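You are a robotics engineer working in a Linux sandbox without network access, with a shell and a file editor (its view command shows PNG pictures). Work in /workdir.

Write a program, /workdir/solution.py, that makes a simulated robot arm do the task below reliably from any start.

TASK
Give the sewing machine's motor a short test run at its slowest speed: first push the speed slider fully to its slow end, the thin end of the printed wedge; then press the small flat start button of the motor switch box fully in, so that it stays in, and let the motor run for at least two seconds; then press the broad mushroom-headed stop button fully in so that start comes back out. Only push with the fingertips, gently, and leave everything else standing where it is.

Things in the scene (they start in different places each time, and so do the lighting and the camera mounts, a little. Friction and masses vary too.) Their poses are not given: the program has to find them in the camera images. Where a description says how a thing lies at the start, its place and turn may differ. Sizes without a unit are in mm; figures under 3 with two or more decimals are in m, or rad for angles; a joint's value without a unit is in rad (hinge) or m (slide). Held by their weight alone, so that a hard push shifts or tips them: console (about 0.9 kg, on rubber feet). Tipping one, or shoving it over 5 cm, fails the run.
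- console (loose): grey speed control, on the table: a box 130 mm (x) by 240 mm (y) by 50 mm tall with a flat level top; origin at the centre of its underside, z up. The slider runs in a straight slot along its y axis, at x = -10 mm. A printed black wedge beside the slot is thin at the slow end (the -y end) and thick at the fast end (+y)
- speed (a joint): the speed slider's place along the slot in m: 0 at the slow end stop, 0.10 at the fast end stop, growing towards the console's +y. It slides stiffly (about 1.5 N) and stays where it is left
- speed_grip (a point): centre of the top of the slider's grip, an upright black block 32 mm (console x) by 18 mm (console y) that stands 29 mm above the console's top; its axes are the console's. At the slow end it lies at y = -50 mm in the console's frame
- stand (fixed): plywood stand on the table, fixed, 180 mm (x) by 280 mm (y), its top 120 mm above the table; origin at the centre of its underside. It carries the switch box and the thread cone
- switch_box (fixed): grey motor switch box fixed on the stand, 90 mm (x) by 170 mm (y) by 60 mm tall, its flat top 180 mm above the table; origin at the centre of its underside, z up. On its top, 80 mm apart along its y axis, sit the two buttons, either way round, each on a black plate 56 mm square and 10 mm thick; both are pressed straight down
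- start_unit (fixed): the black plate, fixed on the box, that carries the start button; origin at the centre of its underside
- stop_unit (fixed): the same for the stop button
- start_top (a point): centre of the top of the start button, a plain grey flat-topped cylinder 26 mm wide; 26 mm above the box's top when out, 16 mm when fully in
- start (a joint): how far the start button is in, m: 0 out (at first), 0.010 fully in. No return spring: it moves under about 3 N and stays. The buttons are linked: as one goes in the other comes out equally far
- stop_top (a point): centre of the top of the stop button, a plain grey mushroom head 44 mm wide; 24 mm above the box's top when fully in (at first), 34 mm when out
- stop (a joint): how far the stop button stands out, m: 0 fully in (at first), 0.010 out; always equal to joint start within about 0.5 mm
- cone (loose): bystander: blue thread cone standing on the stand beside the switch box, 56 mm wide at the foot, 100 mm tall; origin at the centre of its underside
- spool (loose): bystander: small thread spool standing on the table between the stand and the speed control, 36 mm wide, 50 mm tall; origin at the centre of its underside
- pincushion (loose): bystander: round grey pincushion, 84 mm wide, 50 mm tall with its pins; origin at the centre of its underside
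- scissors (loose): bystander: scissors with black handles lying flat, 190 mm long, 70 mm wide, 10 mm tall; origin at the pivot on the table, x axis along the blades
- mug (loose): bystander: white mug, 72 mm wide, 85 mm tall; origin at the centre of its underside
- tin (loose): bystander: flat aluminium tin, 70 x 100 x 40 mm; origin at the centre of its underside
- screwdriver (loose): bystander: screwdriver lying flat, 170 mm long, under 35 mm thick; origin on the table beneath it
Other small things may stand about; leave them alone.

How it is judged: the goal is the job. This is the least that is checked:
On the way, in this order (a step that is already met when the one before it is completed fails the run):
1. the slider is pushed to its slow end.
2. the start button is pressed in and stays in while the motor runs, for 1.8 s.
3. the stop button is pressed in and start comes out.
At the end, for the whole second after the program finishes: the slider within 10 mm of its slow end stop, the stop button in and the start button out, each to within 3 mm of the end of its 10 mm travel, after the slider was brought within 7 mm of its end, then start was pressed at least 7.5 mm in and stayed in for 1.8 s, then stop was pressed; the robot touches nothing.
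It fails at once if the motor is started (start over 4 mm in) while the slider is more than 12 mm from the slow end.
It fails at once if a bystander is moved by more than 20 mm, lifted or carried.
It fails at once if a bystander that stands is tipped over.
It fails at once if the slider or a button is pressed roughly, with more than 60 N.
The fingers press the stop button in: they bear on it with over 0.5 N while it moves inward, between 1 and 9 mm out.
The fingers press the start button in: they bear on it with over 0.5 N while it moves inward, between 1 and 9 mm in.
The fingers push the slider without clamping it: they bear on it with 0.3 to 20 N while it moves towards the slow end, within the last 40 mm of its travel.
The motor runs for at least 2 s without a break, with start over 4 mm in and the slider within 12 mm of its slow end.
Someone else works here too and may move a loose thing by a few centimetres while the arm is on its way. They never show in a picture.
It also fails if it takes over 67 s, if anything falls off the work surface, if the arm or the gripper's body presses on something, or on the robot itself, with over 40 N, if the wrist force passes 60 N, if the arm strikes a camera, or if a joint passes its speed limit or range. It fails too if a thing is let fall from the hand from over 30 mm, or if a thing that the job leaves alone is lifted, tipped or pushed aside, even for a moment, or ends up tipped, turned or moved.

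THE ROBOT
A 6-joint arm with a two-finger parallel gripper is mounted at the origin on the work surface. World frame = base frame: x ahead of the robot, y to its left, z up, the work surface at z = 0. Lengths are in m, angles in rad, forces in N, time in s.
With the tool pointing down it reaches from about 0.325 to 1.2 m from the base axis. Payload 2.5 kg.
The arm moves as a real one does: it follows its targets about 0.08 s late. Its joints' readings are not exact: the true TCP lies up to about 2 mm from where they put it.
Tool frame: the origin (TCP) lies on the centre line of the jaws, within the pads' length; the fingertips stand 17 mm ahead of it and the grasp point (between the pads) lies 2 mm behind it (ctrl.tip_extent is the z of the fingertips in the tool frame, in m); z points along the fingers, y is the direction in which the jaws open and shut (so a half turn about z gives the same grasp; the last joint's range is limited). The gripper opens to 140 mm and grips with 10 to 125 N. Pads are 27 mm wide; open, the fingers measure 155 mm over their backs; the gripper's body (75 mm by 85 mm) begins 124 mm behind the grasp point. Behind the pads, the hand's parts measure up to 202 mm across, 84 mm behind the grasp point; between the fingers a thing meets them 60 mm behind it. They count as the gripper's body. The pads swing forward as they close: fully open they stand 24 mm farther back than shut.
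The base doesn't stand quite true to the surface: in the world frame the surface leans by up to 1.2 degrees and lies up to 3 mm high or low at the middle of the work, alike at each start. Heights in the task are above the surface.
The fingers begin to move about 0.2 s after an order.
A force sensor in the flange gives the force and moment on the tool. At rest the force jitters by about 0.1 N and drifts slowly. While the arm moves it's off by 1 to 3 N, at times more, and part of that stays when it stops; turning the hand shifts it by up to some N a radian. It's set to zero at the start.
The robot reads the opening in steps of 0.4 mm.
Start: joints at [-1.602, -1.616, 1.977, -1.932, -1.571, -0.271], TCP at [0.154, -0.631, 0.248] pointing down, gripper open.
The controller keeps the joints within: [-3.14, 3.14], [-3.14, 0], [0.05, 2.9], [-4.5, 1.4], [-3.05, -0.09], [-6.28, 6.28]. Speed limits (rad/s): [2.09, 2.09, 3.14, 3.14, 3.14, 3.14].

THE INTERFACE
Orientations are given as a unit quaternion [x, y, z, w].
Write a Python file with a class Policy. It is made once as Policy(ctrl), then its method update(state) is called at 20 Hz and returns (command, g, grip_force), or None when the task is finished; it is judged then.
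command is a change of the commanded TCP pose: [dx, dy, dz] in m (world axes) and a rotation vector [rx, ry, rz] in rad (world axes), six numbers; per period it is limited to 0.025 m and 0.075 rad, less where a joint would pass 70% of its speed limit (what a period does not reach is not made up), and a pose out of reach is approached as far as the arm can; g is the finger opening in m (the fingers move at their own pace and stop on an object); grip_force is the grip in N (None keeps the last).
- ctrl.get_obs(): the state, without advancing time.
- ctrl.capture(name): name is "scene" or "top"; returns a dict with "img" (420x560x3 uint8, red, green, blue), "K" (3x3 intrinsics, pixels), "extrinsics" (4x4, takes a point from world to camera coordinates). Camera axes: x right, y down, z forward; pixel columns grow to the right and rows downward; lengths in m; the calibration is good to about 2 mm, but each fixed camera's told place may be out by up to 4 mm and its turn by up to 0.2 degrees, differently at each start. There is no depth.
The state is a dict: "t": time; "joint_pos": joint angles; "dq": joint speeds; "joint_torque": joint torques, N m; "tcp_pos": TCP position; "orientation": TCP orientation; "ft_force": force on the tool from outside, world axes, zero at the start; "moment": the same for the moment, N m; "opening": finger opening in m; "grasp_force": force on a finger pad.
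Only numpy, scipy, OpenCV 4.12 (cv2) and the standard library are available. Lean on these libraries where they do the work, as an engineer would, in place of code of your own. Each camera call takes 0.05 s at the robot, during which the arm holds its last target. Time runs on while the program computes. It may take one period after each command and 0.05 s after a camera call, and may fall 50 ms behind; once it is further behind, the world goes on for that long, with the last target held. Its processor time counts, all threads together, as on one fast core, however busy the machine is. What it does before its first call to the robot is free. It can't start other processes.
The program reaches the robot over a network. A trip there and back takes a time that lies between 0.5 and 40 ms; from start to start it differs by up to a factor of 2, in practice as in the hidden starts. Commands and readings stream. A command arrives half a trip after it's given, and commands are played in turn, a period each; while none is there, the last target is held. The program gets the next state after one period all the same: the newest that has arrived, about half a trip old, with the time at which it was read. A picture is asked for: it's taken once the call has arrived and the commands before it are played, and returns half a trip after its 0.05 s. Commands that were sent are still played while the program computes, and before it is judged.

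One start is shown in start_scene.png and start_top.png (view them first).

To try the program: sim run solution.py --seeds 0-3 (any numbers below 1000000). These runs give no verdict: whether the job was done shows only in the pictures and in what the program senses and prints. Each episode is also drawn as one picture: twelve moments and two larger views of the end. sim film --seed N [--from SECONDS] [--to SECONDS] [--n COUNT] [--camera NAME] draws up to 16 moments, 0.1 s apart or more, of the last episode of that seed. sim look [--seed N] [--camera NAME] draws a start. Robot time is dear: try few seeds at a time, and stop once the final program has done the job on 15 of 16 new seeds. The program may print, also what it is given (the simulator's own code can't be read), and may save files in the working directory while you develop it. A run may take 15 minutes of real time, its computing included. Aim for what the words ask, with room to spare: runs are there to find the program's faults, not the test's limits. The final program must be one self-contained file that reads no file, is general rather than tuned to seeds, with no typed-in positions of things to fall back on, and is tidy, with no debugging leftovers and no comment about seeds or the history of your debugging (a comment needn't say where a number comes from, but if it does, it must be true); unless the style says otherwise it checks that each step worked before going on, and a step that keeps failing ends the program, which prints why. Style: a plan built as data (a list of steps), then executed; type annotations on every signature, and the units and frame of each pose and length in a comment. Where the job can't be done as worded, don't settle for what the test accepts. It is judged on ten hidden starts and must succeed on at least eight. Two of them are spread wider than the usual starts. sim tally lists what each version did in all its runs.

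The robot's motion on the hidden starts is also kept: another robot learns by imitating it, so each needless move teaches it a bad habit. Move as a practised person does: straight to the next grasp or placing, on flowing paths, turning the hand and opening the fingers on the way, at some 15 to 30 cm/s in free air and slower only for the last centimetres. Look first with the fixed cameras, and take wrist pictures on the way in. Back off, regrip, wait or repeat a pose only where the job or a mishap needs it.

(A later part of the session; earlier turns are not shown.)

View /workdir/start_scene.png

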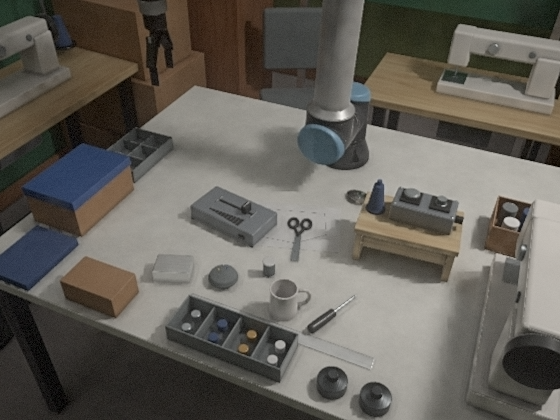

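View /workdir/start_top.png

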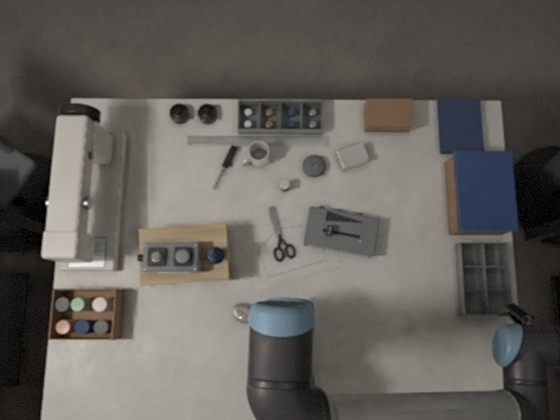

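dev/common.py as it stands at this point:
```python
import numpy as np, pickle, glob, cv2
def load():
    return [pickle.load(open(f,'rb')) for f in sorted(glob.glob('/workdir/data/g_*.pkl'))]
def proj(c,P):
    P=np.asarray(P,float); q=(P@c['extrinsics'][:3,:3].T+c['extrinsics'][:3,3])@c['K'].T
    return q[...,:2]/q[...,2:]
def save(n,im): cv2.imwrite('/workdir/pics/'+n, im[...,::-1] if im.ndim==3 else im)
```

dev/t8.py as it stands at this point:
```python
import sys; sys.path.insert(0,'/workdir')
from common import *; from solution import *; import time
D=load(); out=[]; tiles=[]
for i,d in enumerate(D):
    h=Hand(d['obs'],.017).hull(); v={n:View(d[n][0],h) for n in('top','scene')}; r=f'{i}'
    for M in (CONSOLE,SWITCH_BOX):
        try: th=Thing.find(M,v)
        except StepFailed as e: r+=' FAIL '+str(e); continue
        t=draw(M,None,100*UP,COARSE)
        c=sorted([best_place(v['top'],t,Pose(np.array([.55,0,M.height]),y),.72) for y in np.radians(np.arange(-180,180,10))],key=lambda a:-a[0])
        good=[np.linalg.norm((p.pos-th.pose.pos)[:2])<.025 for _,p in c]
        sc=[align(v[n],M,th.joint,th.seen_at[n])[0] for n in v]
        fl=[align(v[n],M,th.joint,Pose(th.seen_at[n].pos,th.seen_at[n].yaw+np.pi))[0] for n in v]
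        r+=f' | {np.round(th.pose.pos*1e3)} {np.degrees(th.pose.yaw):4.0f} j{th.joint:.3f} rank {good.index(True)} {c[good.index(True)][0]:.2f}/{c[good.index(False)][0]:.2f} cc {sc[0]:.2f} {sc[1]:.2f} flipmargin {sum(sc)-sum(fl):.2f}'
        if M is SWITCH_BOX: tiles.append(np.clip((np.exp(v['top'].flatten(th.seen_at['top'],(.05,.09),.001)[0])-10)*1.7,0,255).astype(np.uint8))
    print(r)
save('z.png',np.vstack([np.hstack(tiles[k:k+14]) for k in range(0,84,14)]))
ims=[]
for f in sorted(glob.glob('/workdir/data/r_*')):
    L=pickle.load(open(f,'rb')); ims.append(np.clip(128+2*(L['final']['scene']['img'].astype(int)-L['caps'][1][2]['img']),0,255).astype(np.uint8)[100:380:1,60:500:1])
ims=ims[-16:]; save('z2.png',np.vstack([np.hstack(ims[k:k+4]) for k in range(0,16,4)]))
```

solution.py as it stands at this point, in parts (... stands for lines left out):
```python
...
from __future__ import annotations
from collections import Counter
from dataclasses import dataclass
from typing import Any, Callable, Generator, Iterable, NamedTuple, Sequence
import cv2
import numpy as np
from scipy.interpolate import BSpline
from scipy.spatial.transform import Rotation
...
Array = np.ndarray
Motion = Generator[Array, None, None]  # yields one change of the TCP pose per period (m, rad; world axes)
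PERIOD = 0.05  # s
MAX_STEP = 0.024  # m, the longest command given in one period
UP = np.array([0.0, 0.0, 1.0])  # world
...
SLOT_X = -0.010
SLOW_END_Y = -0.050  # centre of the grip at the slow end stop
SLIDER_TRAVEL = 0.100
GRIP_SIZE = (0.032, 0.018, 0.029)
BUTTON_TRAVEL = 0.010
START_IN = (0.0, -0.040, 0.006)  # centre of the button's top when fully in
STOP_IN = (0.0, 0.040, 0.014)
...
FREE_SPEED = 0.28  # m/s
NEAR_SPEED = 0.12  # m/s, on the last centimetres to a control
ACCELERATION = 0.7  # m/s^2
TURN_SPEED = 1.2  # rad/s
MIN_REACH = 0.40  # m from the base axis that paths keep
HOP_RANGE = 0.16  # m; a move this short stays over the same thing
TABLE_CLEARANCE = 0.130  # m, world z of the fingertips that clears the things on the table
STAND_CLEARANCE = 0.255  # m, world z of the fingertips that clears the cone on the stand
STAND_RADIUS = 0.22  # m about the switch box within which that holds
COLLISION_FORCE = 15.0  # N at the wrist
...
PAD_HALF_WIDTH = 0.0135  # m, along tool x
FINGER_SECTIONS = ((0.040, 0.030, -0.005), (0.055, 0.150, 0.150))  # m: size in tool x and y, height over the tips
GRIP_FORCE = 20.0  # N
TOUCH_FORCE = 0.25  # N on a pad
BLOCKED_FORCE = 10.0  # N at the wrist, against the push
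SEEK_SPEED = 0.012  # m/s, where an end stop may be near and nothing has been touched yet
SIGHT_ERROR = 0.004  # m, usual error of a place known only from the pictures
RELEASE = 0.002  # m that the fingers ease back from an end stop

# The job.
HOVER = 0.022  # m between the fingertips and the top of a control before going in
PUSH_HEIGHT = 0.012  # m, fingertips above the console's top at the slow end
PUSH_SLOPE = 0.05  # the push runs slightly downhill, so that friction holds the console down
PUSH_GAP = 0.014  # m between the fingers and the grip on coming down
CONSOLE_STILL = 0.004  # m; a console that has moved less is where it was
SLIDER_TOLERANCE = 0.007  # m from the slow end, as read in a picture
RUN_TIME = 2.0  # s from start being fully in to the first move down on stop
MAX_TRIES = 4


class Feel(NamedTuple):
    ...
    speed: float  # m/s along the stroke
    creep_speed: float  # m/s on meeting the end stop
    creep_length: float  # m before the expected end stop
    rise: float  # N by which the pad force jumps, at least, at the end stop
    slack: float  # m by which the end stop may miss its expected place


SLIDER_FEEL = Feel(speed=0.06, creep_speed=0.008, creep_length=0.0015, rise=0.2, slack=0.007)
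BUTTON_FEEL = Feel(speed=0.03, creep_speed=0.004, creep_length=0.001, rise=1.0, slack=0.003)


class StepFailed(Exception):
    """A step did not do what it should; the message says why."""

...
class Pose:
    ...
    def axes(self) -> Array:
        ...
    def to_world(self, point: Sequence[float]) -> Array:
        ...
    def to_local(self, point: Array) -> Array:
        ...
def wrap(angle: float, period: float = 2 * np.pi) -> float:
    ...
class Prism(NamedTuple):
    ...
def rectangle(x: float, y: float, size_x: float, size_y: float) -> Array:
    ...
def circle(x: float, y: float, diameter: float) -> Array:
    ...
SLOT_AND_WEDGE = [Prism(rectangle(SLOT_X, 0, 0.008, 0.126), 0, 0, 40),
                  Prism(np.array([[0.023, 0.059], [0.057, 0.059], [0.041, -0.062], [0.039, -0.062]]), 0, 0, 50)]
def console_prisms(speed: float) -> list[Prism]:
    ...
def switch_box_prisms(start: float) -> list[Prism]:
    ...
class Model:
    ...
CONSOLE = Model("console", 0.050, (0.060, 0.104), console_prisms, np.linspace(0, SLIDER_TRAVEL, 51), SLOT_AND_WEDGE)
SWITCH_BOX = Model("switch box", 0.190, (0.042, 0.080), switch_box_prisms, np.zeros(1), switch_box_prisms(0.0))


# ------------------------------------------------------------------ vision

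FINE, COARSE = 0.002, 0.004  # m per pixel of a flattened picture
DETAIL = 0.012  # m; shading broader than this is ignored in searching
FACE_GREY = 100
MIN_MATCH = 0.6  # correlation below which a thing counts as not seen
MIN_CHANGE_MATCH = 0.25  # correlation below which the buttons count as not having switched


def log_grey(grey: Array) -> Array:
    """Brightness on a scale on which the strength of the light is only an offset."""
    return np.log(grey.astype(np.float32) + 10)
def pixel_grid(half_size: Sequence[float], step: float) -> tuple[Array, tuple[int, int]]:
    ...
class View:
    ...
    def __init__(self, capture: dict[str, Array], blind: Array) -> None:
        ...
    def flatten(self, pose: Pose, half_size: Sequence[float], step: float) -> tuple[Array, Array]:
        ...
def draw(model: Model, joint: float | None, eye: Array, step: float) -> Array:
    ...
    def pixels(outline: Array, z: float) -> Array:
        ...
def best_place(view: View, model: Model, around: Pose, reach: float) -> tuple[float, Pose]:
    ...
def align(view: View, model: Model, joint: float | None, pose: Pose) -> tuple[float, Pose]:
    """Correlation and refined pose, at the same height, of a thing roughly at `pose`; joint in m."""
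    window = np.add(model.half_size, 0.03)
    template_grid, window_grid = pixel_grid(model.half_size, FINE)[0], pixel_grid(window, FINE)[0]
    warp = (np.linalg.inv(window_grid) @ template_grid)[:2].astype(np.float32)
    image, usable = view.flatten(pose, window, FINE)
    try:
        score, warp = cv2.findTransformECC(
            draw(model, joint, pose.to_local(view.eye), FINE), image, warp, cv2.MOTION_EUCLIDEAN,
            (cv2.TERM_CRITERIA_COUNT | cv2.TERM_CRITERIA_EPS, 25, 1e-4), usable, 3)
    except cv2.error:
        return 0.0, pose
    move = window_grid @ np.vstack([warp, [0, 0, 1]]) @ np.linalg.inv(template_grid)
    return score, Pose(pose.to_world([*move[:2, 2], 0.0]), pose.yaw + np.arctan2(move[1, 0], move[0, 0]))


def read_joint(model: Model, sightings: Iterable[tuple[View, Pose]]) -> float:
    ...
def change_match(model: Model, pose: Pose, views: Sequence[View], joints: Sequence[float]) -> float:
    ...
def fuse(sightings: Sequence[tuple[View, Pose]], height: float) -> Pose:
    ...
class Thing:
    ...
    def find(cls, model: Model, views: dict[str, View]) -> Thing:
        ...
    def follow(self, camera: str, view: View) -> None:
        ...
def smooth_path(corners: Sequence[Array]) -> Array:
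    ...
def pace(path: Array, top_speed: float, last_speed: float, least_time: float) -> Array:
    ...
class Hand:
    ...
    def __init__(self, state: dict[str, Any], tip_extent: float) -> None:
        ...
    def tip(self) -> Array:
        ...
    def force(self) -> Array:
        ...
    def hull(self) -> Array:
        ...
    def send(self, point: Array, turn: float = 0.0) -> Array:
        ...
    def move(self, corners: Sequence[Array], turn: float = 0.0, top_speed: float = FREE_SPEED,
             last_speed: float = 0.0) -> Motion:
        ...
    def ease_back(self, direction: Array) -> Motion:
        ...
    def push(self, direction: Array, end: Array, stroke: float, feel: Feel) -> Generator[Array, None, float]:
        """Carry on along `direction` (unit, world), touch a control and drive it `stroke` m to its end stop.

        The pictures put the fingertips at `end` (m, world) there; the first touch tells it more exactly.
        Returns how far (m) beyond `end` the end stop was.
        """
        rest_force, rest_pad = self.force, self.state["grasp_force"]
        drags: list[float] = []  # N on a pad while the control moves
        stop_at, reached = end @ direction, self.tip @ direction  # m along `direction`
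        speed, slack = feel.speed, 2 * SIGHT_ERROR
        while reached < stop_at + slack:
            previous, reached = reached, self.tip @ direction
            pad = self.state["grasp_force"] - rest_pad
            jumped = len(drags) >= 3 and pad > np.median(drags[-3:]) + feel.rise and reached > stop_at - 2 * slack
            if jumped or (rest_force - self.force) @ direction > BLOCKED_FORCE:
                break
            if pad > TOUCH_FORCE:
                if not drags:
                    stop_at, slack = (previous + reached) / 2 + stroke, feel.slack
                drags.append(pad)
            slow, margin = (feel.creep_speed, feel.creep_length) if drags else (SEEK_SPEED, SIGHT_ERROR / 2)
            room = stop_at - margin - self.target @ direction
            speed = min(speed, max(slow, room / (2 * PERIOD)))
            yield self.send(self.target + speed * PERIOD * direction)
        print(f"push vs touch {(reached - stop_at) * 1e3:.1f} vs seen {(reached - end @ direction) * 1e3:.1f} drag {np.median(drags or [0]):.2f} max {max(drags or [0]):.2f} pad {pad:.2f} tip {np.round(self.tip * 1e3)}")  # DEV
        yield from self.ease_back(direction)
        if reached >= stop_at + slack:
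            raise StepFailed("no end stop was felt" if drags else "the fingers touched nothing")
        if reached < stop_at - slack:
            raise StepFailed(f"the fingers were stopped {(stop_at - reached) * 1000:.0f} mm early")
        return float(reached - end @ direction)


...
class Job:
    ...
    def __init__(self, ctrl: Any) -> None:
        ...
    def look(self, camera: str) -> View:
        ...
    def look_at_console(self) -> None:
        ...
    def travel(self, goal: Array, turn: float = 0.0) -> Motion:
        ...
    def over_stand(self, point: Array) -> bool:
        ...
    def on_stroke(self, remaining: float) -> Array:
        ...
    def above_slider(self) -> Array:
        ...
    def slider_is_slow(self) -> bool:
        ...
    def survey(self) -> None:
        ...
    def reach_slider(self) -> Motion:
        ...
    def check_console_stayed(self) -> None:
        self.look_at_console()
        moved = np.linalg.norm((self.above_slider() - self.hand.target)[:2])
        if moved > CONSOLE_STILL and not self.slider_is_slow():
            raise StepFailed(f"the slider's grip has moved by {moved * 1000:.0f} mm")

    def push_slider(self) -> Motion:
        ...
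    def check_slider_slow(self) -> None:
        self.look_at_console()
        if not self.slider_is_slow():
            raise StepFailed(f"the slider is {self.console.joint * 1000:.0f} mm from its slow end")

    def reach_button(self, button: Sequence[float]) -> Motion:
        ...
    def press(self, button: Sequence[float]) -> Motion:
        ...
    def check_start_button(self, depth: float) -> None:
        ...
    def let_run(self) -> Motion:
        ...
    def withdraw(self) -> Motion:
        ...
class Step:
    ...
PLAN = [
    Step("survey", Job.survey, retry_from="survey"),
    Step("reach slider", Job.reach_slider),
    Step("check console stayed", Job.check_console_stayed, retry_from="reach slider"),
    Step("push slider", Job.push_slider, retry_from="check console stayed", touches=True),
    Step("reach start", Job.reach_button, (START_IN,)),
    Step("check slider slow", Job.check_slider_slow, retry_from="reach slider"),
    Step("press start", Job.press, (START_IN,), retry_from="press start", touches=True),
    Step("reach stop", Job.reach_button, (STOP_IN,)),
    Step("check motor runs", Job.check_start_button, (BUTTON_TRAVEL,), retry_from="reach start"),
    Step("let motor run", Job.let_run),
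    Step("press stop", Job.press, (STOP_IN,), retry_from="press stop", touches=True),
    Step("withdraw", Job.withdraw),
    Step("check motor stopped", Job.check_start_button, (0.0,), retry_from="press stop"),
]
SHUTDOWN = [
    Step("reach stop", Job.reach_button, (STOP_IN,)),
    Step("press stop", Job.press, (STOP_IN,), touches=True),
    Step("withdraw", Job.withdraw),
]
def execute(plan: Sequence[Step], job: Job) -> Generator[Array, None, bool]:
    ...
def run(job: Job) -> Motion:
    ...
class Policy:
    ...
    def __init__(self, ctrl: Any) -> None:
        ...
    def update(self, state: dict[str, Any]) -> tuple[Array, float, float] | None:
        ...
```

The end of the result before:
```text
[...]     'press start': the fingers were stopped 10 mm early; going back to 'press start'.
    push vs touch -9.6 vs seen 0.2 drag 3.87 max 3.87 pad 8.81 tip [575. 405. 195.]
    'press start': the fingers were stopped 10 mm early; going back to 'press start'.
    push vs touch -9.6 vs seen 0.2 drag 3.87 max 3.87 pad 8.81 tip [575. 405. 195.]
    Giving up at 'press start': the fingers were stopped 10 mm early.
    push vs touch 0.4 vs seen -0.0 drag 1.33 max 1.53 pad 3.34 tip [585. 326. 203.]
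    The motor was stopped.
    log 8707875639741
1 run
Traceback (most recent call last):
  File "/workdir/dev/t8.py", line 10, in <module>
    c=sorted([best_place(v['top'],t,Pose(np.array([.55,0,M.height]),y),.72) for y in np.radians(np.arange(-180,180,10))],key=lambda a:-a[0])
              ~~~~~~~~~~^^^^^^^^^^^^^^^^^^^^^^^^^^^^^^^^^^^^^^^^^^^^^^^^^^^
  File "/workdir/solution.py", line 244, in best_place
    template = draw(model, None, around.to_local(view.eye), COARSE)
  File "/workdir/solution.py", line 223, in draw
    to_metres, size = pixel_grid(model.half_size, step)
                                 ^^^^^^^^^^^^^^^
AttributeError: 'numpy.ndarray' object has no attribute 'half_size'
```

```bash
cd /workdir/dev; sed -i "s/best_place(v\['top'\],t,/best_place(v['top'],M,/; s/180,10)/180,6)/" t8.py; python3 t8.py > t8.out;  grep -c FAIL t8.out; grep -v 'rank 0.*rank 0' t8.out; wc -l t8.out; sed -n '25p;79p' t8.out; cat > t10.py <<'E'
import sys; sys.path.insert(0,'/workdir')
from common import *; from solution import *
def view(L,c):
    st=L['rows'][min(c[1],len(L['rows'])-1)][1]; return View(c[2],Hand(st,.017).hull())
def n8(f): return np.clip((np.exp(f[0])-10)*1.7*(.6+.4*f[1]),0,255).astype(np.uint8)
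L=pickle.load(open(glob.glob('/workdir/data/r_*8707875639741.pkl')[0],'rb'))
cs=[c for c in L['caps'] if c[0]=='scene']; p=Pose(*L['console'][3]['scene'])
r=[n8(view(L,c).flatten(p,(.07,.13),.0007)) for c in cs[:7]]+[n8(view(L,('top',10**6,L['final']['top'])).flatten(Pose(*L['console'][3]['top']),(.07,.13),.0007))]
save('z.png',np.hstack(r))
for f in sorted(glob.glob('/workdir/data/r_*'))[2:]:
    L=pickle.load(open(f,'rb')); o=[]
    for n in('scene','top'):
        t=Thing(CONSOLE,Pose(*L['console'][:2]),0,{k:Pose(*p) for k,p in L['console'][3].items()})
        try: t.follow(n,view(L,(n,10**6,L['final'][n])))
        except StepFailed as e: print(e)
E
python3 t10.py | paste - -
```

View /workdir/pics/z.png

```text
1
18 FAIL the console is not to be seen (match 0.00) | [ 455. -231.  189.]  156 j0.000 rank 0 0.83/0.61 cc 0.82 0.86 flipmargin 0.28
84 t8.out
24 | [ 491. -129.   49.]   -3 j0.094 rank 0 0.66/0.49 cc 0.85 0.92 flipmargin 1.77 | [542. 349. 189.]   -5 j0.000 rank 0 0.74/0.60 cc 0.78 0.82 flipmargin 0.21
78 | [ 558. -157.   48.]   -9 j0.070 rank 0 0.71/0.54 cc 0.89 0.79 flipmargin 1.48 | [580. 366. 188.] -173 j0.000 rank 0 0.80/0.58 cc 0.84 0.80 flipmargin 0.21
follow scene 0.93 0.002 [-0.4 -0.7  0. ] -0.3	follow top 0.91 0.002 [-0.1  0.1  0. ] -0.3
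follow scene 0.89 0.004 [-0.6 -0.5  0. ] -0.3	follow top 0.85 0.002 [0.8 0.8 0. ] -0.7
follow scene 0.96 0.002 [-0.3 -0.2  0. ] -0.1	follow top 0.9 0.0 [0.6 0.6 0. ] -0.4
follow scene 0.94 0.0 [-0.2 -0.6  0. ] -0.2	follow top 0.84 0.0 [-0.1  0.1  0. ] -0.3
follow scene 0.89 0.002 [-0.6 -0.8  0. ] -0.6	follow top 0.75 0.002 [0.4 0.6 0. ] -0.6
follow scene 0.89 0.004 [-0.6 -0.5  0. ] -0.3	follow top 0.85 0.002 [1.1 1.1 0. ] -0.8
follow scene 0.86 0.002 [ 0.3 -1.6  0. ] -0.2	follow top 0.79 0.004 [ 0.9 -1.8  0. ] 0.6
follow scene 0.96 0.002 [0.4 0.5 0. ] -0.3	follow top 0.9 0.0 [1.6 1.5 0. ] -0.5
follow scene 0.93 0.0 [-0.1 -0.   0. ] -0.4	follow top 0.84 0.002 [ 0.2 -0.4  0. ] -0.1
follow scene 0.9 0.0 [-0.3 -0.   0. ] -0.3	follow top 0.81 0.002 [ 0.4 -1.2  0. ] 0.0
follow scene 0.91 0.0 [-0.1  0.   0. ] -0.5	follow top 0.88 0.0 [ 0.2 -0.4  0. ] -0.3
follow scene 0.9 0.0 [ 0.3 -0.4  0. ] -0.1	follow top 0.87 0.002 [ 0.2 -2.1  0. ] 0.7
follow scene 0.91 0.0 [ 0. -0.  0.] 0.0	follow top 0.79 0.004 [ 1.  -2.9  0. ] 0.7
follow scene 0.9 0.0 [-0.  0.  0.] 0.0	follow top 0.82 0.002 [-0.2 -1.9  0. ] 1.1
follow scene 0.92 0.0 [-0.   0.1  0. ] 0.1	follow top 0.94 0.0 [ 0.2 -0.4  0. ] 0.8
follow scene 0.87 0.0 [ 0.1 -0.9  0. ] -0.1	follow top 0.85 0.002 [-0.  -2.5  0. ] 0.8
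follow scene 0.88 0.0 [ 0. -0.  0.] 0.0	follow top 0.88 0.0 [ 0.8 -1.1  0. ] 1.0
follow scene 0.95 0.0 [0.  0.1 0. ] 0.0	follow top 0.83 0.004 [-1.3 -3.1  0. ] 0.9
follow scene 0.96 0.002 [0.1 0.1 0. ] 0.1	follow top 0.9 0.0 [-0.1 -0.1  0. ] 0.2
follow scene 0.9 0.002 [ 0.  -0.1  0. ] -0.0	follow top 0.88 0.0 [-0.2  0.4  0. ] 0.1
follow scene 0.75 0.006 [-0.   0.2  0. ] 0.1	follow top 0.87 0.0 [0.5 4.9 0. ] -0.0
```

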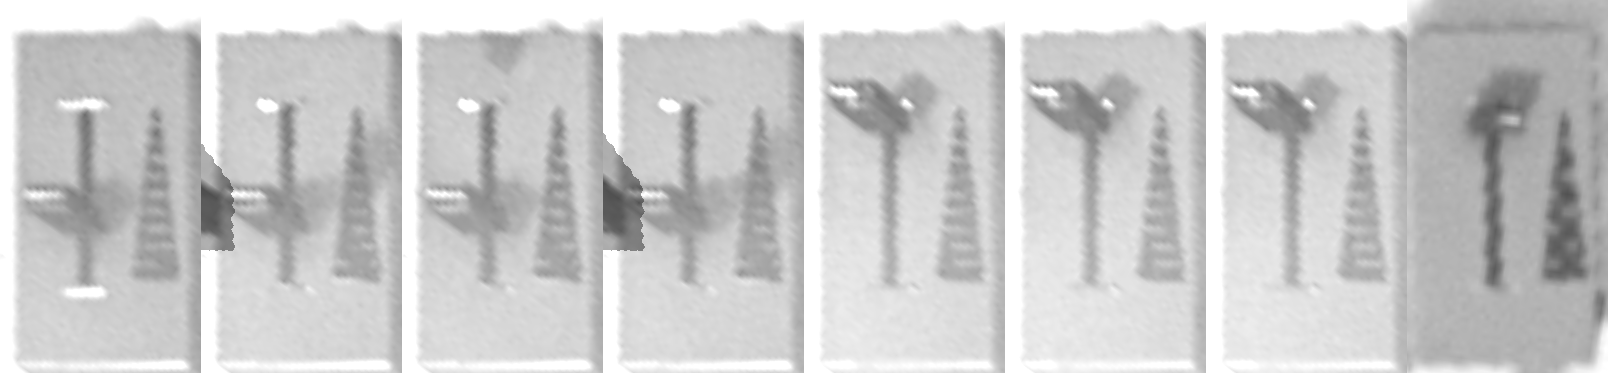

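```bash
cd /workdir/dev; cat > t11.py <<'E'
import sys; sys.path.insert(0,'/workdir')
from common import *; from solution import *
d=load()[18]; h=Hand(d['obs'],.017).hull(); v={n:View(d[n][0],h) for n in('top','scene')}; M=CONSOLE
c=sorted([best_place(v['top'],M,Pose(np.array([.55,0,M.height]),y),.72) for y in np.radians(np.arange(-180,180,6))],key=lambda a:-a[0])
for s,p in c[:8]:
  for t in (0,np.pi):
    g=Pose(p.pos,p.yaw+t); a=[align(w,M,None,g) for w in v.values()]
    print(round(s,2),np.round(p.pos*1e3),round(np.degrees(g.yaw)),[(round(x,2),np.round(q.pos*1e3),round(np.degrees(q.yaw))) for x,q in a])
E
python3 t11.py
```

```text
0.66 [549. 225.  50.] -12 [(0.74, array([550., 227.,  50.]), -13), (0.82, array([556., 231.,  50.]), -12)]
0.66 [549. 225.  50.] 168 [(0.0, array([549., 225.,  50.]), 168), (0.0, array([549., 225.,  50.]), 168)]
0.54 [434. 560.  50.] 90 [(0.0, array([434., 560.,  50.]), 90), (inf, array([473., 725.,  50.]), 151)]
0.54 [434. 560.  50.] 270 [(0.0, array([434., 560.,  50.]), 270), (0.0, array([434., 560.,  50.]), 270)]
0.52 [ 347. -299.   50.] -24 [(0.52, array([ 364., -266.,   50.]), -26), (0.0, array([ 347., -299.,   50.]), -24)]
0.52 [ 347. -299.   50.] 156 [(0.0, array([ 347., -299.,   50.]), 156), (0.0, array([ 347., -299.,   50.]), 156)]
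0.49 [ 343. -310.   50.] -30 [(0.53, array([ 366., -264.,   50.]), -28), (0.52, array([ 273., -288.,   50.]), -60)]
0.49 [ 343. -310.   50.] 150 [(0.0, array([ 343., -310.,   50.]), 150), (0.0, array([ 343., -310.,   50.]), 150)]
0.49 [552. 226.  50.] -18 [(0.74, array([550., 227.,  50.]), -13), (0.82, array([556., 231.,  50.]), -12)]
0.49 [552. 226.  50.] 162 [(0.0, array([552., 226.,  50.]), 162), (0.0, array([552., 226.,  50.]), 162)]
0.48 [774. 241.  50.] -72 [(0.24, array([762., 232.,  50.]), -75), (0.0, array([774., 241.,  50.]), -72)]
0.48 [774. 241.  50.] 108 [(0.0, array([774., 241.,  50.]), 108), (0.0, array([774., 241.,  50.]), 108)]
0.48 [1257.  525.   50.] -6 [(0.55, array([1256.,  525.,   50.]), -1), (0.0, array([1257.,  525.,   50.]), -6)]
0.48 [1257.  525.   50.] 174 [(0.0, array([1257.,  525.,   50.]), 174), (0.0, array([1257.,  525.,   50.]), 174)]
0.47 [195. 492.  50.] 84 [(0.53, array([205., 492.,  50.]), 83), (0.46, array([219., 521.,  50.]), 79)]
0.47 [195. 492.  50.] 264 [(0.0, array([195., 492.,  50.]), 264), (0.0, array([195., 492.,  50.]), 264)]
```

```bash
cd /workdir; python3 - <<'E'
s=open('solution.py').read()
def rep(a,b):
    global s
    assert s.count(a)==1,(s.count(a),a)
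    s=s.replace(a,b)
rep("    window = np.add(model.half_size, 0.03)\n","    window = np.add(model.half_size, ALIGN_RANGE)\n")
rep("FACE_GREY = 100\n","ALIGN_RANGE = 0.03  # m; a fine fit that strays farther has run away\nFACE_GREY = 100\n")
rep("    return score, Pose(pose.to_world([*move","    if not (np.isfinite(score) and np.linalg.norm(move[:2, 2]) < ALIGN_RANGE):\n        return 0.0, pose\n    return score, Pose(pose.to_world([*move")
rep("        if reached < stop_at - slack:","        if reached < min(stop_at - slack, end @ direction - SIGHT_ERROR):")
rep('''        self.look_at_console()
        if not self.slider_is_slow():
''','''        self.look_at_console()
        if not self.slider_is_slow():  # glare can mislead one camera
            self.console.follow("top", self.look("top"))
        if not self.slider_is_slow():
''')
open('solution.py','w').write(s)
E
cd dev; cat > t12.py <<'E'
import sys; sys.path.insert(0,'/workdir')
from common import *; import solution as S; from solution import *; import io,contextlib
def view(L,c):
    st=L['rows'][min(c[1],len(L['rows'])-1)][1]; return View(c[2],Hand(st,.017).hull())
Ls=[pickle.load(open(f,'rb')) for f in sorted(glob.glob('/workdir/data/r_*'))][2:]
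f0=View.flatten; d0=S.draw
def mk(mode):
    def fl(s,pose,half,step):
        im,u=f0(s,pose,half,step)
        if step==FINE and mode:
            h,w=im.shape; cy,cx=h//2,w//2
            if mode&1:
                Y,X=np.mgrid[:h,:w]; m=(abs(Y-cy)<52)&(abs(X-cx)<30)&(u>0)
                A=np.c_[X[m],Y[m],np.ones(m.sum())]; z=im[m]; k=np.linalg.lstsq(A,z)[0]; r=z-A@k; g=r>np.percentile(r,35); k=np.linalg.lstsq(A[g],z[g])[0]
                im=(im-(k[0]*X+k[1]*Y)).astype(np.float32)
            if mode&2: im=np.minimum(im,np.float32(np.median(im[cy-50:cy+50,cx-30:cx+30])+.1))
        return im,u
    return fl
for mode in range(4):
    View.flatten=mk(mode)
    for n in('scene','top'):
        o=[]
        for L in Ls:
            t=Thing(CONSOLE,Pose(*L['console'][:2]),0,{k:Pose(*p) for k,p in L['console'][3].items()})
            with contextlib.redirect_stdout(io.StringIO()): t.follow(n,view(L,(n,10**6,L['final'][n])))
            o.append(round(t.joint*1e3))
        print(mode,n,o)
E
python3 t12.py; python3 t8.py > t8.out;  grep -c FAIL t8.out; grep -v 'rank 0.*rank 0' t8.out
```

```text
0 scene [2, 4, 2, 0, 2, 4, 2, 2, 0, 0, 0, 0, 0, 0, 0, 0, 0, 0, 2, 2, 6]
0 top [2, 2, 0, 0, 2, 2, 4, 0, 2, 2, 0, 2, 4, 2, 0, 2, 0, 4, 0, 0, 0]
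1 scene [2, 4, 2, 0, 2, 4, 0, 2, 0, 0, 0, 0, 0, 0, 0, 0, 0, 0, 2, 2, 4]
1 top [2, 2, 0, 0, 2, 2, 4, 0, 2, 2, 0, 0, 4, 2, 0, 0, 0, 2, 0, 0, 0]
2 scene [2, 4, 2, 0, 2, 4, 0, 2, 0, 0, 0, 0, 0, 0, 0, 0, 0, 0, 2, 2, 12]
2 top [2, 2, 0, 2, 2, 2, 4, 0, 2, 2, 0, 2, 4, 2, 0, 0, 0, 4, 0, 0, 0]
3 scene [2, 4, 2, 0, 2, 4, 0, 2, 0, 0, 0, 0, 0, 0, 0, 0, 0, 0, 2, 2, 4]
3 top [2, 2, 0, 0, 2, 2, 4, 0, 2, 2, 0, 0, 2, 2, 0, 0, 0, 2, 0, 0, 0]
0
```

```bash
cd /workdir; sed -i 's/CONSOLE_STILL = 0.004  # m; a console that has moved less is where it was/CONSOLE_STILL = 0.007  # m; a smaller move of the grip is made up on the way down/; s/rise=0.2, slack=0.007/rise=0.2, slack=0.008/' solution.py; cp solution.py dev/with_prints.py; sed -i '/# DEV$/d' solution.py; cat solution.py; awk 'length>120' solution.py
```

```text
"""Test-run the sewing machine: slider to its slow end, press start, let it run, press stop.

The console and the switch box are found by fitting drawings of them to the two fixed cameras'
pictures. All pushing is done with the shut fingertips and ends on the wrist force.

Units: m, rad, N, s. "World" is the robot's base frame. A thing's "face frame" has the thing's own
axes and its origin at the centre of the level face that is matched in the pictures: the console's
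top, or the tops of the two button plates (there +y points from start to stop).
"""
from __future__ import annotations

from collections import Counter
from dataclasses import dataclass
from typing import Any, Callable, Generator, Iterable, NamedTuple, Sequence

import cv2
import numpy as np
from scipy.interpolate import BSpline
from scipy.spatial.transform import Rotation

cv2.setNumThreads(1)

Array = np.ndarray
Motion = Generator[Array, None, None]  # yields one change of the TCP pose per period (m, rad; world axes)

PERIOD = 0.05  # s
MAX_STEP = 0.024  # m, the longest command given in one period
UP = np.array([0.0, 0.0, 1.0])  # world

# The things (m, in their face frames).
SLOT_X = -0.010
SLOW_END_Y = -0.050  # centre of the grip at the slow end stop
SLIDER_TRAVEL = 0.100
GRIP_SIZE = (0.032, 0.018, 0.029)
BUTTON_TRAVEL = 0.010
START_IN = (0.0, -0.040, 0.006)  # centre of the button's top when fully in
STOP_IN = (0.0, 0.040, 0.014)

# Moving through free air.
FREE_SPEED = 0.28  # m/s
NEAR_SPEED = 0.12  # m/s, on the last centimetres to a control
ACCELERATION = 0.7  # m/s^2
TURN_SPEED = 1.2  # rad/s
MIN_REACH = 0.40  # m from the base axis that paths keep
HOP_RANGE = 0.16  # m; a move this short stays over the same thing
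TABLE_CLEARANCE = 0.130  # m, world z of the fingertips that clears the things on the table
STAND_CLEARANCE = 0.255  # m, world z of the fingertips that clears the cone on the stand
STAND_RADIUS = 0.22  # m about the switch box within which that holds
COLLISION_FORCE = 15.0  # N at the wrist

# Touching.
PAD_HALF_WIDTH = 0.0135  # m, along tool x
FINGER_SECTIONS = ((0.040, 0.030, -0.005), (0.055, 0.150, 0.150))  # m: size in tool x and y, height over the tips
GRIP_FORCE = 20.0  # N
TOUCH_FORCE = 0.25  # N on a pad
BLOCKED_FORCE = 10.0  # N at the wrist, against the push
SEEK_SPEED = 0.012  # m/s, where an end stop may be near and nothing has been touched yet
SIGHT_ERROR = 0.004  # m, usual error of a place known only from the pictures
RELEASE = 0.002  # m that the fingers ease back from an end stop

# The job.
HOVER = 0.022  # m between the fingertips and the top of a control before going in
PUSH_HEIGHT = 0.012  # m, fingertips above the console's top at the slow end
PUSH_SLOPE = 0.05  # the push runs slightly downhill, so that friction holds the console down
PUSH_GAP = 0.014  # m between the fingers and the grip on coming down
CONSOLE_STILL = 0.007  # m; a smaller move of the grip is made up on the way down
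SLIDER_TOLERANCE = 0.007  # m from the slow end, as read in a picture
RUN_TIME = 2.0  # s from start being fully in to the first move down on stop
MAX_TRIES = 4


class Feel(NamedTuple):
    """How one kind of control is pushed to its end stop."""
    speed: float  # m/s along the stroke
    creep_speed: float  # m/s on meeting the end stop
    creep_length: float  # m before the expected end stop
    rise: float  # N by which the pad force jumps, at least, at the end stop
    slack: float  # m by which the end stop may miss its expected place


SLIDER_FEEL = Feel(speed=0.06, creep_speed=0.008, creep_length=0.0015, rise=0.2, slack=0.008)
BUTTON_FEEL = Feel(speed=0.03, creep_speed=0.004, creep_length=0.001, rise=1.0, slack=0.003)


class StepFailed(Exception):
    """A step did not do what it should; the message says why."""


# ------------------------------------------------------------------ geometry

@dataclass(frozen=True)
class Pose:
    """A level frame in the world."""
    pos: Array  # m, world
    yaw: float  # rad about world z

    @property
    def axes(self) -> Array:
        """Columns: the frame's axes in the world."""
        c, s = np.cos(self.yaw), np.sin(self.yaw)
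        return np.array([[c, -s, 0.0], [s, c, 0.0], [0.0, 0.0, 1.0]])

    def to_world(self, point: Sequence[float]) -> Array:
        """A point of this frame (m) in the world (m)."""
        return self.pos + self.axes @ point

    def to_local(self, point: Array) -> Array:
        """A point of the world (m) in this frame (m)."""
        return self.axes.T @ (point - self.pos)


def wrap(angle: float, period: float = 2 * np.pi) -> float:
    """The smallest angle (rad) equal to `angle` up to whole periods."""
    return (angle + period / 2) % period - period / 2


# ------------------------------------------------------------------ what the things look like

class Prism(NamedTuple):
    """An upright convex solid, or a print if it has no height."""
    outline: Array  # (n, 2) m, face frame
    bottom: float  # m, face frame
    top: float  # m, face frame
    top_grey: int
    side_grey: int = 0


def rectangle(x: float, y: float, size_x: float, size_y: float) -> Array:
    """Outline about the centre (x, y); m, face frame."""
    return np.array([[-1, -1], [1, -1], [1, 1], [-1, 1]]) * [size_x / 2, size_y / 2] + [x, y]


def circle(x: float, y: float, diameter: float) -> Array:
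    """Outline about the centre (x, y); m, face frame."""
    angles = np.linspace(0, 2 * np.pi, 24, endpoint=False)
    return np.c_[np.cos(angles), np.sin(angles)] * diameter / 2 + [x, y]


SLOT_AND_WEDGE = [Prism(rectangle(SLOT_X, 0, 0.008, 0.126), 0, 0, 40),
                  Prism(np.array([[0.023, 0.059], [0.057, 0.059], [0.041, -0.062], [0.039, -0.062]]), 0, 0, 50)]


def console_prisms(speed: float) -> list[Prism]:
    """The console's slot, wedge and grip, with the slider `speed` m from its slow end."""
    y, height = SLOW_END_Y + speed, GRIP_SIZE[2]
    return [*SLOT_AND_WEDGE,
            Prism(rectangle(SLOT_X, y, 0.030, 0.016), 0, height - 0.002, 75, 45),  # less its rounded edges
            Prism(rectangle(SLOT_X, y, 0.026, 0.003), height, height, 150)]


def switch_box_prisms(start: float) -> list[Prism]:
    """The two plates and buttons, with the start button `start` m in."""
    start_top, stop_top = START_IN[2] + BUTTON_TRAVEL - start, STOP_IN[2] + start
    centres = (START_IN[:2], STOP_IN[:2])
    return [*(Prism(rectangle(*centre, 0.056, 0.056), -0.010, 0, 40, 30) for centre in centres),
            *(Prism(circle(*centre, 0.032), 0, 0.003, 70, 60) for centre in centres),
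            Prism(circle(*START_IN[:2], 0.026), 0.003, start_top, 100, 75),
            Prism(circle(*STOP_IN[:2], 0.024), 0.003, stop_top - 0.010, 60, 60),
            Prism(circle(*STOP_IN[:2], 0.044), stop_top - 0.010, stop_top - 0.004, 100, 75),
            Prism(circle(*STOP_IN[:2], 0.034), stop_top - 0.004, stop_top, 100, 100)]


@dataclass(frozen=True)
class Model:
    """A thing with one sliding joint, as the cameras see it."""
    name: str
    height: float  # m, of its face above the work surface
    half_size: tuple[float, float]  # m, face frame: the patch that is matched
    prisms: Callable[[float], list[Prism]]  # from the joint's value, m
    joint_values: Array  # m, the values it may be found with
    sketch: list[Prism]  # what is looked for while the joint's value is unknown


CONSOLE = Model("console", 0.050, (0.060, 0.104), console_prisms, np.linspace(0, SLIDER_TRAVEL, 51), SLOT_AND_WEDGE)
SWITCH_BOX = Model("switch box", 0.190, (0.042, 0.080), switch_box_prisms, np.zeros(1), switch_box_prisms(0.0))


# ------------------------------------------------------------------ vision

FINE, COARSE = 0.002, 0.004  # m per pixel of a flattened picture
DETAIL = 0.012  # m; shading broader than this is ignored in searching
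ALIGN_RANGE = 0.03  # m; a fine fit that strays farther has run away
FACE_GREY = 100
MIN_MATCH = 0.6  # correlation below which a thing counts as not seen
MIN_CHANGE_MATCH = 0.25  # correlation below which the buttons count as not having switched


def log_grey(grey: Array) -> Array:
    """Brightness on a scale on which the strength of the light is only an offset."""
    return np.log(grey.astype(np.float32) + 10)


def pixel_grid(half_size: Sequence[float], step: float) -> tuple[Array, tuple[int, int]]:
    """Pixel-to-metre matrix and (columns, rows) of a patch centred on a frame's origin; sizes in m."""
    nx, ny = (round(half / step) for half in half_size)
    return np.array([[step, 0, -nx * step], [0, step, -ny * step], [0, 0, 1]]), (2 * nx + 1, 2 * ny + 1)


class View:
    """One calibrated picture, leaving out what lies behind the hull of the points `blind` (m, world)."""

    def __init__(self, capture: dict[str, Array], blind: Array) -> None:
        extrinsics = capture["extrinsics"]
        self.image = log_grey(cv2.cvtColor(capture["img"], cv2.COLOR_RGB2GRAY))
        self.projection = capture["K"] @ extrinsics[:3]
        self.eye = -extrinsics[:3, :3].T @ extrinsics[:3, 3]  # m, world
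        pixels = cv2.perspectiveTransform(blind[None], self.projection)
        self.usable = np.ones(self.image.shape, np.uint8)
        cv2.fillConvexPoly(self.usable, cv2.convexHull(np.round(pixels).astype(np.int32)), 0)

    def flatten(self, pose: Pose, half_size: Sequence[float], step: float) -> tuple[Array, Array]:
        """The picture and its mask of usable pixels, laid on the xy plane of `pose`; sizes in m."""
        to_metres, size = pixel_grid(half_size, step)
        plane = np.vstack([np.c_[pose.axes[:, :2], pose.pos], [0, 0, 1]])
        image, usable = (cv2.warpPerspective(layer, self.projection @ plane @ to_metres, size,
                                             flags=cv2.INTER_LINEAR | cv2.WARP_INVERSE_MAP,
                                             borderMode=cv2.BORDER_REPLICATE) for layer in (self.image, self.usable))
        return image, usable


def draw(model: Model, joint: float | None, eye: Array, step: float) -> Array:
    """What `View.flatten` should give for the model seen from `eye` (m, face frame); joint and step in m."""
    oversample, shift = 4, 4
    to_metres, size = pixel_grid(model.half_size, step)
    canvas = np.full((size[1] * oversample, size[0] * oversample), FACE_GREY, np.uint8)

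    def pixels(outline: Array, z: float) -> Array:
        on_face = eye[:2] + (outline - eye[:2]) * eye[2] / (eye[2] - z)
        exact = ((on_face - to_metres[:2, 2]) / step + 0.5) * oversample - 0.5
        return np.round(exact * 2 ** shift).astype(np.int32)

    for prism in model.sketch if joint is None else model.prisms(joint):
        lid = pixels(prism.outline, prism.top)
        if prism.top > prism.bottom:
            body = cv2.convexHull(np.vstack([lid, pixels(prism.outline, prism.bottom)]))
            cv2.fillConvexPoly(canvas, body, prism.side_grey, shift=shift)
        cv2.fillConvexPoly(canvas, lid, prism.top_grey, shift=shift)
    return cv2.GaussianBlur(log_grey(cv2.resize(canvas, size, interpolation=cv2.INTER_AREA)), (0, 0), FINE / step)


def best_place(view: View, model: Model, around: Pose, reach: float) -> tuple[float, Pose]:
    """Correlation and pose of the model's best shift in the square that reaches `reach` m from `around`."""
    image, usable = view.flatten(around, (reach, reach), COARSE)
    image[usable == 0] = np.median(image[::4, ::4])
    template = draw(model, None, around.to_local(view.eye), COARSE)
    image, template = (layer - cv2.GaussianBlur(layer, (0, 0), DETAIL / COARSE) for layer in (image, template))
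    scores = cv2.matchTemplate(image, template, cv2.TM_CCOEFF_NORMED)
    _, score, _, peak = cv2.minMaxLoc(scores)
    shift = (np.array(peak) - (np.array(scores.shape[::-1]) - 1) / 2) * COARSE
    return score, Pose(around.to_world([*shift, 0.0]), around.yaw)


def align(view: View, model: Model, joint: float | None, pose: Pose) -> tuple[float, Pose]:
    """Correlation and refined pose, at the same height, of a thing roughly at `pose`; joint in m."""
    window = np.add(model.half_size, ALIGN_RANGE)
    template_grid, window_grid = pixel_grid(model.half_size, FINE)[0], pixel_grid(window, FINE)[0]
    warp = (np.linalg.inv(window_grid) @ template_grid)[:2].astype(np.float32)
    image, usable = view.flatten(pose, window, FINE)
    try:
        score, warp = cv2.findTransformECC(
            draw(model, joint, pose.to_local(view.eye), FINE), image, warp, cv2.MOTION_EUCLIDEAN,
            (cv2.TERM_CRITERIA_COUNT | cv2.TERM_CRITERIA_EPS, 25, 1e-4), usable, 3)
    except cv2.error:
        return 0.0, pose
    move = window_grid @ np.vstack([warp, [0, 0, 1]]) @ np.linalg.inv(template_grid)
    if not (np.isfinite(score) and np.linalg.norm(move[:2, 2]) < ALIGN_RANGE):
        return 0.0, pose
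    return score, Pose(pose.to_world([*move[:2, 2], 0.0]), pose.yaw + np.arctan2(move[1, 0], move[0, 0]))


def read_joint(model: Model, sightings: Iterable[tuple[View, Pose]]) -> float:
    """The joint value (m) whose drawing best fits the views, each with the thing's pose as seen in it."""
    scores = np.zeros(len(model.joint_values))
    for view, pose in sightings:
        image, usable = view.flatten(pose, model.half_size, FINE)
        scores += [cv2.computeECC(draw(model, value, pose.to_local(view.eye), FINE), image, usable)
                   for value in model.joint_values]
    return float(model.joint_values[scores.argmax()])


def change_match(model: Model, pose: Pose, views: Sequence[View], joints: Sequence[float]) -> float:
    """How well the change between one camera's two views correlates with the joint going between two values (m)."""
    (first, first_usable), (second, second_usable) = (view.flatten(pose, model.half_size, FINE) for view in views)
    before, after = (draw(model, joint, pose.to_local(views[0].eye), FINE) for joint in joints)
    on_black = np.minimum(before, after) < log_grey(np.array(0.75 * FACE_GREY))  # the backdrop varies elsewhere
    return cv2.computeECC(after - before, second - first, first_usable & second_usable & on_black)


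def fuse(sightings: Sequence[tuple[View, Pose]], height: float) -> Pose:
    """The pose that best agrees with each camera's line of sight and the expected world z `height` (m)."""
    height_weight = 1.5
    rows, values = [height_weight * UP], [height_weight * height]
    for view, pose in sightings:
        ray = (pose.pos - view.eye) / np.linalg.norm(pose.pos - view.eye)
        across = np.eye(3) - np.outer(ray, ray)
        rows.extend(across)
        values.extend(across @ view.eye)
    position = np.linalg.lstsq(np.array(rows), np.array(values), rcond=None)[0]
    return Pose(position, float(np.angle(sum(np.exp(1j * pose.yaw) for _, pose in sightings))))


@dataclass
class Thing:
    """What is known of one thing."""
    model: Model
    pose: Pose  # its face frame in the world
    joint: float  # m
    seen_at: dict[str, Pose]  # its face frame as each camera has it, calibration error and all

    @classmethod
    def find(cls, model: Model, views: dict[str, View]) -> Thing:
< truncated lines 312-351 >
..., least_time: float) -> Array:
    """One point per period along `path` (m, world), starting from rest; speeds in m/s, time in s."""
    steps = np.diff(path, axis=0)
    lengths = np.maximum(np.linalg.norm(steps, axis=1), 1e-9)
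    bends = np.linalg.norm(np.diff(steps / lengths[:, None], axis=0), axis=1) / lengths[1:]  # 1/m
    limits = np.r_[0.0, np.minimum(top_speed, np.sqrt(ACCELERATION / (bends + 1e-9))), last_speed]
    along = np.r_[0, np.cumsum(lengths)]
    speeds = np.sqrt((limits ** 2 + 2 * ACCELERATION * np.abs(along[:, None] - along)).min(axis=1))
    times = np.r_[0, np.cumsum(2 * lengths / (speeds[1:] + speeds[:-1]))]
    ticks = np.linspace(0, times[-1], int(np.ceil(max(times[-1], least_time) / PERIOD)) + 1)[1:]
    return np.column_stack([np.interp(ticks, times, axis) for axis in path.T])


class Hand:
    """Moves the point between the shut fingertips, with the tool pointing straight down."""

    def __init__(self, state: dict[str, Any], tip_extent: float) -> None:
        self.state = state
        self.tip_extent = tip_extent  # m, tool z
        self.target = self.tip  # m, world: where the fingertips were last sent
        tool_x = Rotation.from_quat(state["orientation"]).apply([1.0, 0.0, 0.0])
        self.heading = float(np.arctan2(tool_x[1], tool_x[0]))  # rad, world: the commanded tool x

    @property
    def tip(self) -> Array:
        """Where the fingertips are; m, world."""
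        return self.state["tcp_pos"] - self.tip_extent * UP

    @property
    def force(self) -> Array:
        """The wrist force; N, world axes."""
        return np.array(self.state["ft_force"])

    def hull(self) -> Array:
        """Points (m, world) that enclose the shut fingers, with a margin."""
        frame = Pose(self.tip, self.heading)
        return np.array([frame.to_world([*corner, z]) for size_x, size_y, z in FINGER_SECTIONS
                         for corner in rectangle(0, 0, size_x, size_y)])

    def send(self, point: Array, turn: float = 0.0) -> Array:
        """The command that takes the fingertips to `point` (m, world) and turns the hand by `turn` (rad)."""
        command = np.r_[point - self.target, 0.0, 0.0, turn]
        self.target, self.heading = point, self.heading + turn
        return command

    def move(self, corners: Sequence[Array], turn: float = 0.0, top_speed: float = FREE_SPEED,
             last_speed: float = 0.0) -> Motion:
        """Flow past `corners` (m, world) to the last, turning by `turn` (rad); speeds in m/s."""
        least_time = abs(turn) * np.pi / 2 / TURN_SPEED
        points = pace(smooth_path([self.target, *corners]), top_speed, last_speed, least_time)
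        turns = turn * np.diff((1 - np.cos(np.linspace(0, np.pi, len(points) + 1))) / 2)
        setting_out = self.tip
        for point, part in zip(points, turns):
            yield self.send(point, part)
            has_left = np.linalg.norm(self.tip - setting_out) > RELEASE
            if has_left and np.linalg.norm(self.force) > COLLISION_FORCE:
                yield from self.ease_back(self.target - self.tip)
                raise StepFailed("the hand met something on its way")

    def ease_back(self, direction: Array) -> Motion:
        """Take the load off after pushing along `direction` (world)."""
        goal = self.tip - RELEASE * direction / np.linalg.norm(direction)
        periods = int(np.ceil(np.linalg.norm(goal - self.target) / MAX_STEP))
        for point in np.linspace(self.target, goal, periods + 1)[1:]:
            yield self.send(point)

    def push(self, direction: Array, end: Array, stroke: float, feel: Feel) -> Generator[Array, None, float]:
        """Carry on along `direction` (unit, world), touch a control and drive it `stroke` m to its end stop.

        The pictures put the fingertips at `end` (m, world) there; the first touch tells it more exactly.
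        Returns how far (m) beyond `end` the end stop was.
        """
        rest_force, rest_pad = self.force, self.state["grasp_force"]
        drags: list[float] = []  # N on a pad while the control moves
        stop_at, reached = end @ direction, self.tip @ direction  # m along `direction`
        speed, slack = feel.speed, 2 * SIGHT_ERROR
        while reached < stop_at + slack:
            previous, reached = reached, self.tip @ direction
            pad = self.state["grasp_force"] - rest_pad
            jumped = len(drags) >= 3 and pad > np.median(drags[-3:]) + feel.rise and reached > stop_at - 2 * slack
            if jumped or (rest_force - self.force) @ direction > BLOCKED_FORCE:
                break
            if pad > TOUCH_FORCE:
                if not drags:
                    stop_at, slack = (previous + reached) / 2 + stroke, feel.slack
                drags.append(pad)
            slow, margin = (feel.creep_speed, feel.creep_length) if drags else (SEEK_SPEED, SIGHT_ERROR / 2)
            room = stop_at - margin - self.target @ direction
            speed = min(speed, max(slow, room / (2 * PERIOD)))
            yield self.send(self.target + speed * PERIOD * direction)
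        yield from self.ease_back(direction)
        if reached >= stop_at + slack:
            raise StepFailed("no end stop was felt" if drags else "the fingers touched nothing")
        if reached < min(stop_at - slack, end @ direction - SIGHT_ERROR):
            raise StepFailed(f"the fingers were stopped {(stop_at - reached) * 1000:.0f} mm early")
        return float(reached - end @ direction)


# ------------------------------------------------------------------ the job

class Job:
    """The actions and checks that the plan is made of."""

    console: Thing
    box: Thing

    def __init__(self, ctrl: Any) -> None:
        self.ctrl = ctrl
        self.hand = Hand(ctrl.get_obs(), ctrl.tip_extent)
        self.button_views: dict[float, View] = {}  # the scene, by how far start was in (m)
        self.motor_may_run = False
        self.pressed_at = 0.0  # s, when a button last went fully in

    def look(self, camera: str) -> View:
        return View(self.ctrl.capture(camera), self.hand.hull())

    def look_at_console(self) -> None:
        """Bring the console's pose and slider up to date, from above if the side view is blocked."""
        try:
            self.console.follow("scene", self.look("scene"))
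        except StepFailed:
            self.console.follow("top", self.look("top"))

    def travel(self, goal: Array, turn: float = 0.0) -> Motion:
        """Arc to `goal` (m, world), over the stand and round the robot's base, turning by `turn` (rad)."""
        here = self.hand.target
        distance = np.linalg.norm((goal - here)[:2])
        if distance < HOP_RANGE:
            rise = [np.r_[here[:2], goal[2]]] if goal[2] > here[2] + RELEASE else []
            yield from self.hand.move([*rise, goal], turn)
            return
        on_a_thing = here[2] < TABLE_CLEARANCE or self.over_stand(here)
        lift = [here + 0.015 * UP, here + 0.045 * UP] if on_a_thing else [here]
        line = np.linspace(lift[-1], np.r_[goal[:2], max(goal[2] + 0.02, TABLE_CLEARANCE)], 3 + int(distance / 0.07))
        nearest = min(line[1:-1, :2], key=np.linalg.norm)  # to the base axis
        bow = nearest * max(MIN_REACH / np.linalg.norm(nearest) - 1, 0.0)
        line[:, :2] += np.outer(np.sin(np.linspace(0, np.pi, len(line))), bow)
        heights = {0: line[0, 2], len(line) - 1: line[-1, 2]}
        heights.update({i: STAND_CLEARANCE for i, point in enumerate(line) if self.over_stand(point)})
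        line[:, 2] = np.interp(np.arange(len(line)), *zip(*sorted(heights.items())))
        yield from self.hand.move([*lift[:-1], *line[0 if on_a_thing else 1:], goal], turn)

    def over_stand(self, point: Array) -> bool:
        """Whether fingertips at `point` (m, world) have to clear the things on the stand."""
        return bool(np.linalg.norm((point - self.box.pose.pos)[:2]) < STAND_RADIUS)

    def on_stroke(self, remaining: float) -> Array:
        """Fingertips (m, world) on the line of the push, `remaining` m before the slider meets its slow end."""
        y = SLOW_END_Y + GRIP_SIZE[1] / 2 + PAD_HALF_WIDTH + remaining
        return self.console.pose.to_world([SLOT_X, y, PUSH_HEIGHT + PUSH_SLOPE * remaining])

    def above_slider(self) -> Array:
        """Fingertips (m, world) over the place where they come down beside the grip."""
        return np.r_[self.on_stroke(self.console.joint + PUSH_GAP)[:2], self.console.pose.pos[2] + GRIP_SIZE[2] + HOVER]

    def slider_is_slow(self) -> bool:
        return self.console.joint < SLIDER_TOLERANCE

    def survey(self) -> None:
        views = {camera: self.look(camera) for camera in ("top", "scene")}
        self.console, self.box = Thing.find(CONSOLE, views), Thing.find(SWITCH_BOX, views)
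        self.button_views[0.0] = views["scene"]

    def reach_slider(self) -> Motion:
        """Go above the slider, laying tool x along the slot."""
        turn = wrap(self.console.pose.yaw + np.pi / 2 - self.hand.heading, np.pi)
        yield from self.travel(self.above_slider(), turn)

    def check_console_stayed(self) -> None:
        self.look_at_console()
        moved = np.linalg.norm((self.above_slider() - self.hand.target)[:2])
        if moved > CONSOLE_STILL and not self.slider_is_slow():
            raise StepFailed(f"the slider's grip has moved by {moved * 1000:.0f} mm")

    def push_slider(self) -> Motion:
        if self.slider_is_slow():
            return
        slider = self.console.joint
        down, near, end = (self.on_stroke(remaining) for remaining in (slider + PUSH_GAP, slider + PUSH_GAP / 2, 0.0))
        yield from self.hand.move([down + 0.02 * UP, down, near], 0.0, NEAR_SPEED, SLIDER_FEEL.speed)
        yield from self.hand.push((end - down) / np.linalg.norm(end - down), end, slider, SLIDER_FEEL)

    def check_slider_slow(self) -> None:
        self.look_at_console()
        if not self.slider_is_slow():  # glare can mislead one camera
            self.console.follow("top", self.look("top"))
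        if not self.slider_is_slow():
            raise StepFailed(f"the slider is {self.console.joint * 1000:.0f} mm from its slow end")

    def reach_button(self, button: Sequence[float]) -> Motion:
        """Go above the button whose top is at `button` (m, face frame) when it is in."""
        yield from self.travel(self.box.pose.to_world(button) + (BUTTON_TRAVEL + HOVER) * UP)

    def press(self, button: Sequence[float]) -> Motion:
        """Press the button whose top is at `button` (m, face frame) when it is in."""
        end, self.motor_may_run = self.box.pose.to_world(button), True
        yield from self.hand.move([end + (BUTTON_TRAVEL + SIGHT_ERROR) * UP], 0.0, NEAR_SPEED, BUTTON_FEEL.speed)
        lower_by = yield from self.hand.push(-UP, end, BUTTON_TRAVEL, BUTTON_FEEL)
        self.box.pose = Pose(self.box.pose.pos - lower_by * UP, self.box.pose.yaw)
        self.pressed_at, self.motor_may_run = self.hand.state["t"], button == START_IN

    def check_start_button(self, depth: float) -> None:
        """See that the start button has gone from the other end of its travel to `depth` m in."""
        view, other = self.look("scene"), BUTTON_TRAVEL - depth
        score = change_match(SWITCH_BOX, self.box.seen_at["scene"], (self.button_views[other], view), (other, depth))
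        if score < MIN_CHANGE_MATCH:
            raise StepFailed(f"the buttons have not switched (match {score:.2f})")
        self.button_views[depth] = view

    def let_run(self) -> Motion:
        while self.hand.state["t"] < self.pressed_at + RUN_TIME:
            yield np.zeros(6)

    def withdraw(self) -> Motion:
        yield from self.hand.move([self.hand.target + 0.045 * UP])


# ------------------------------------------------------------------ the plan

@dataclass(frozen=True)
class Step:
    """One line of the plan."""
    name: str
    action: Callable[..., Motion | None]  # a method of Job; raises StepFailed
    arguments: tuple[Any, ...] = ()
    retry_from: str | None = None  # the step to go back to when this one fails; None ends the program
    touches: bool = False  # if so, the fingers withdraw before going back


PLAN = [
    Step("survey", Job.survey, retry_from="survey"),
    Step("reach slider", Job.reach_slider),
    Step("check console stayed", Job.check_console_stayed, retry_from="reach slider"),
    Step("push slider", Job.push_slider, retry_from="check console stayed", touches=True),
    Step("reach start", Job.reach_button, (START_IN,)),
    Step("check slider slow", Job.check_slider_slow, retry_from="reach slider"),
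    Step("press start", Job.press, (START_IN,), retry_from="press start", touches=True),
    Step("reach stop", Job.reach_button, (STOP_IN,)),
    Step("check motor runs", Job.check_start_button, (BUTTON_TRAVEL,), retry_from="reach start"),
    Step("let motor run", Job.let_run),
    Step("press stop", Job.press, (STOP_IN,), retry_from="press stop", touches=True),
    Step("withdraw", Job.withdraw),
    Step("check motor stopped", Job.check_start_button, (0.0,), retry_from="press stop"),
]

SHUTDOWN = [
    Step("reach stop", Job.reach_button, (STOP_IN,)),
    Step("press stop", Job.press, (STOP_IN,), touches=True),
    Step("withdraw", Job.withdraw),
]


def execute(plan: Sequence[Step], job: Job) -> Generator[Array, None, bool]:
    """Carry out the plan, going back where a step fails. Returns False where one keeps failing."""
    names = [step.name for step in plan]
    failures: Counter[str] = Counter()
    index = 0
    while index < len(plan):
        step = plan[index]
        try:
            yield from step.action(job, *step.arguments) or ()
            index += 1
        except StepFailed as failure:
            failures[step.name] += 1
            if step.touches:
                yield from job.withdraw()
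            if step.retry_from is None or failures[step.name] >= MAX_TRIES:
                print(f"Giving up at '{step.name}': {failure}.")
                return False
            print(f"'{step.name}': {failure}; going back to '{step.retry_from}'.")
            index = names.index(step.retry_from)
    return True


def run(job: Job) -> Motion:
    """Do the job; if it has to be given up, try not to leave the motor running."""
    if (yield from execute(PLAN, job)):
        print("Done: slider at its slow end, motor run and stopped.")
    elif job.motor_may_run and (yield from execute(SHUTDOWN, job)):
        print("The motor was stopped.")


class Policy:
    """Runs the plan, one command per period, with the fingers shut throughout."""

    def __init__(self, ctrl: Any) -> None:
        self.job = Job(ctrl)
        self.commands = run(self.job)

    def update(self, state: dict[str, Any]) -> tuple[Array, float, float] | None:
        self.job.hand.state = state
        command = next(self.commands, None)
        return None if command is None else (command, 0.0, GRIP_FORCE)
```

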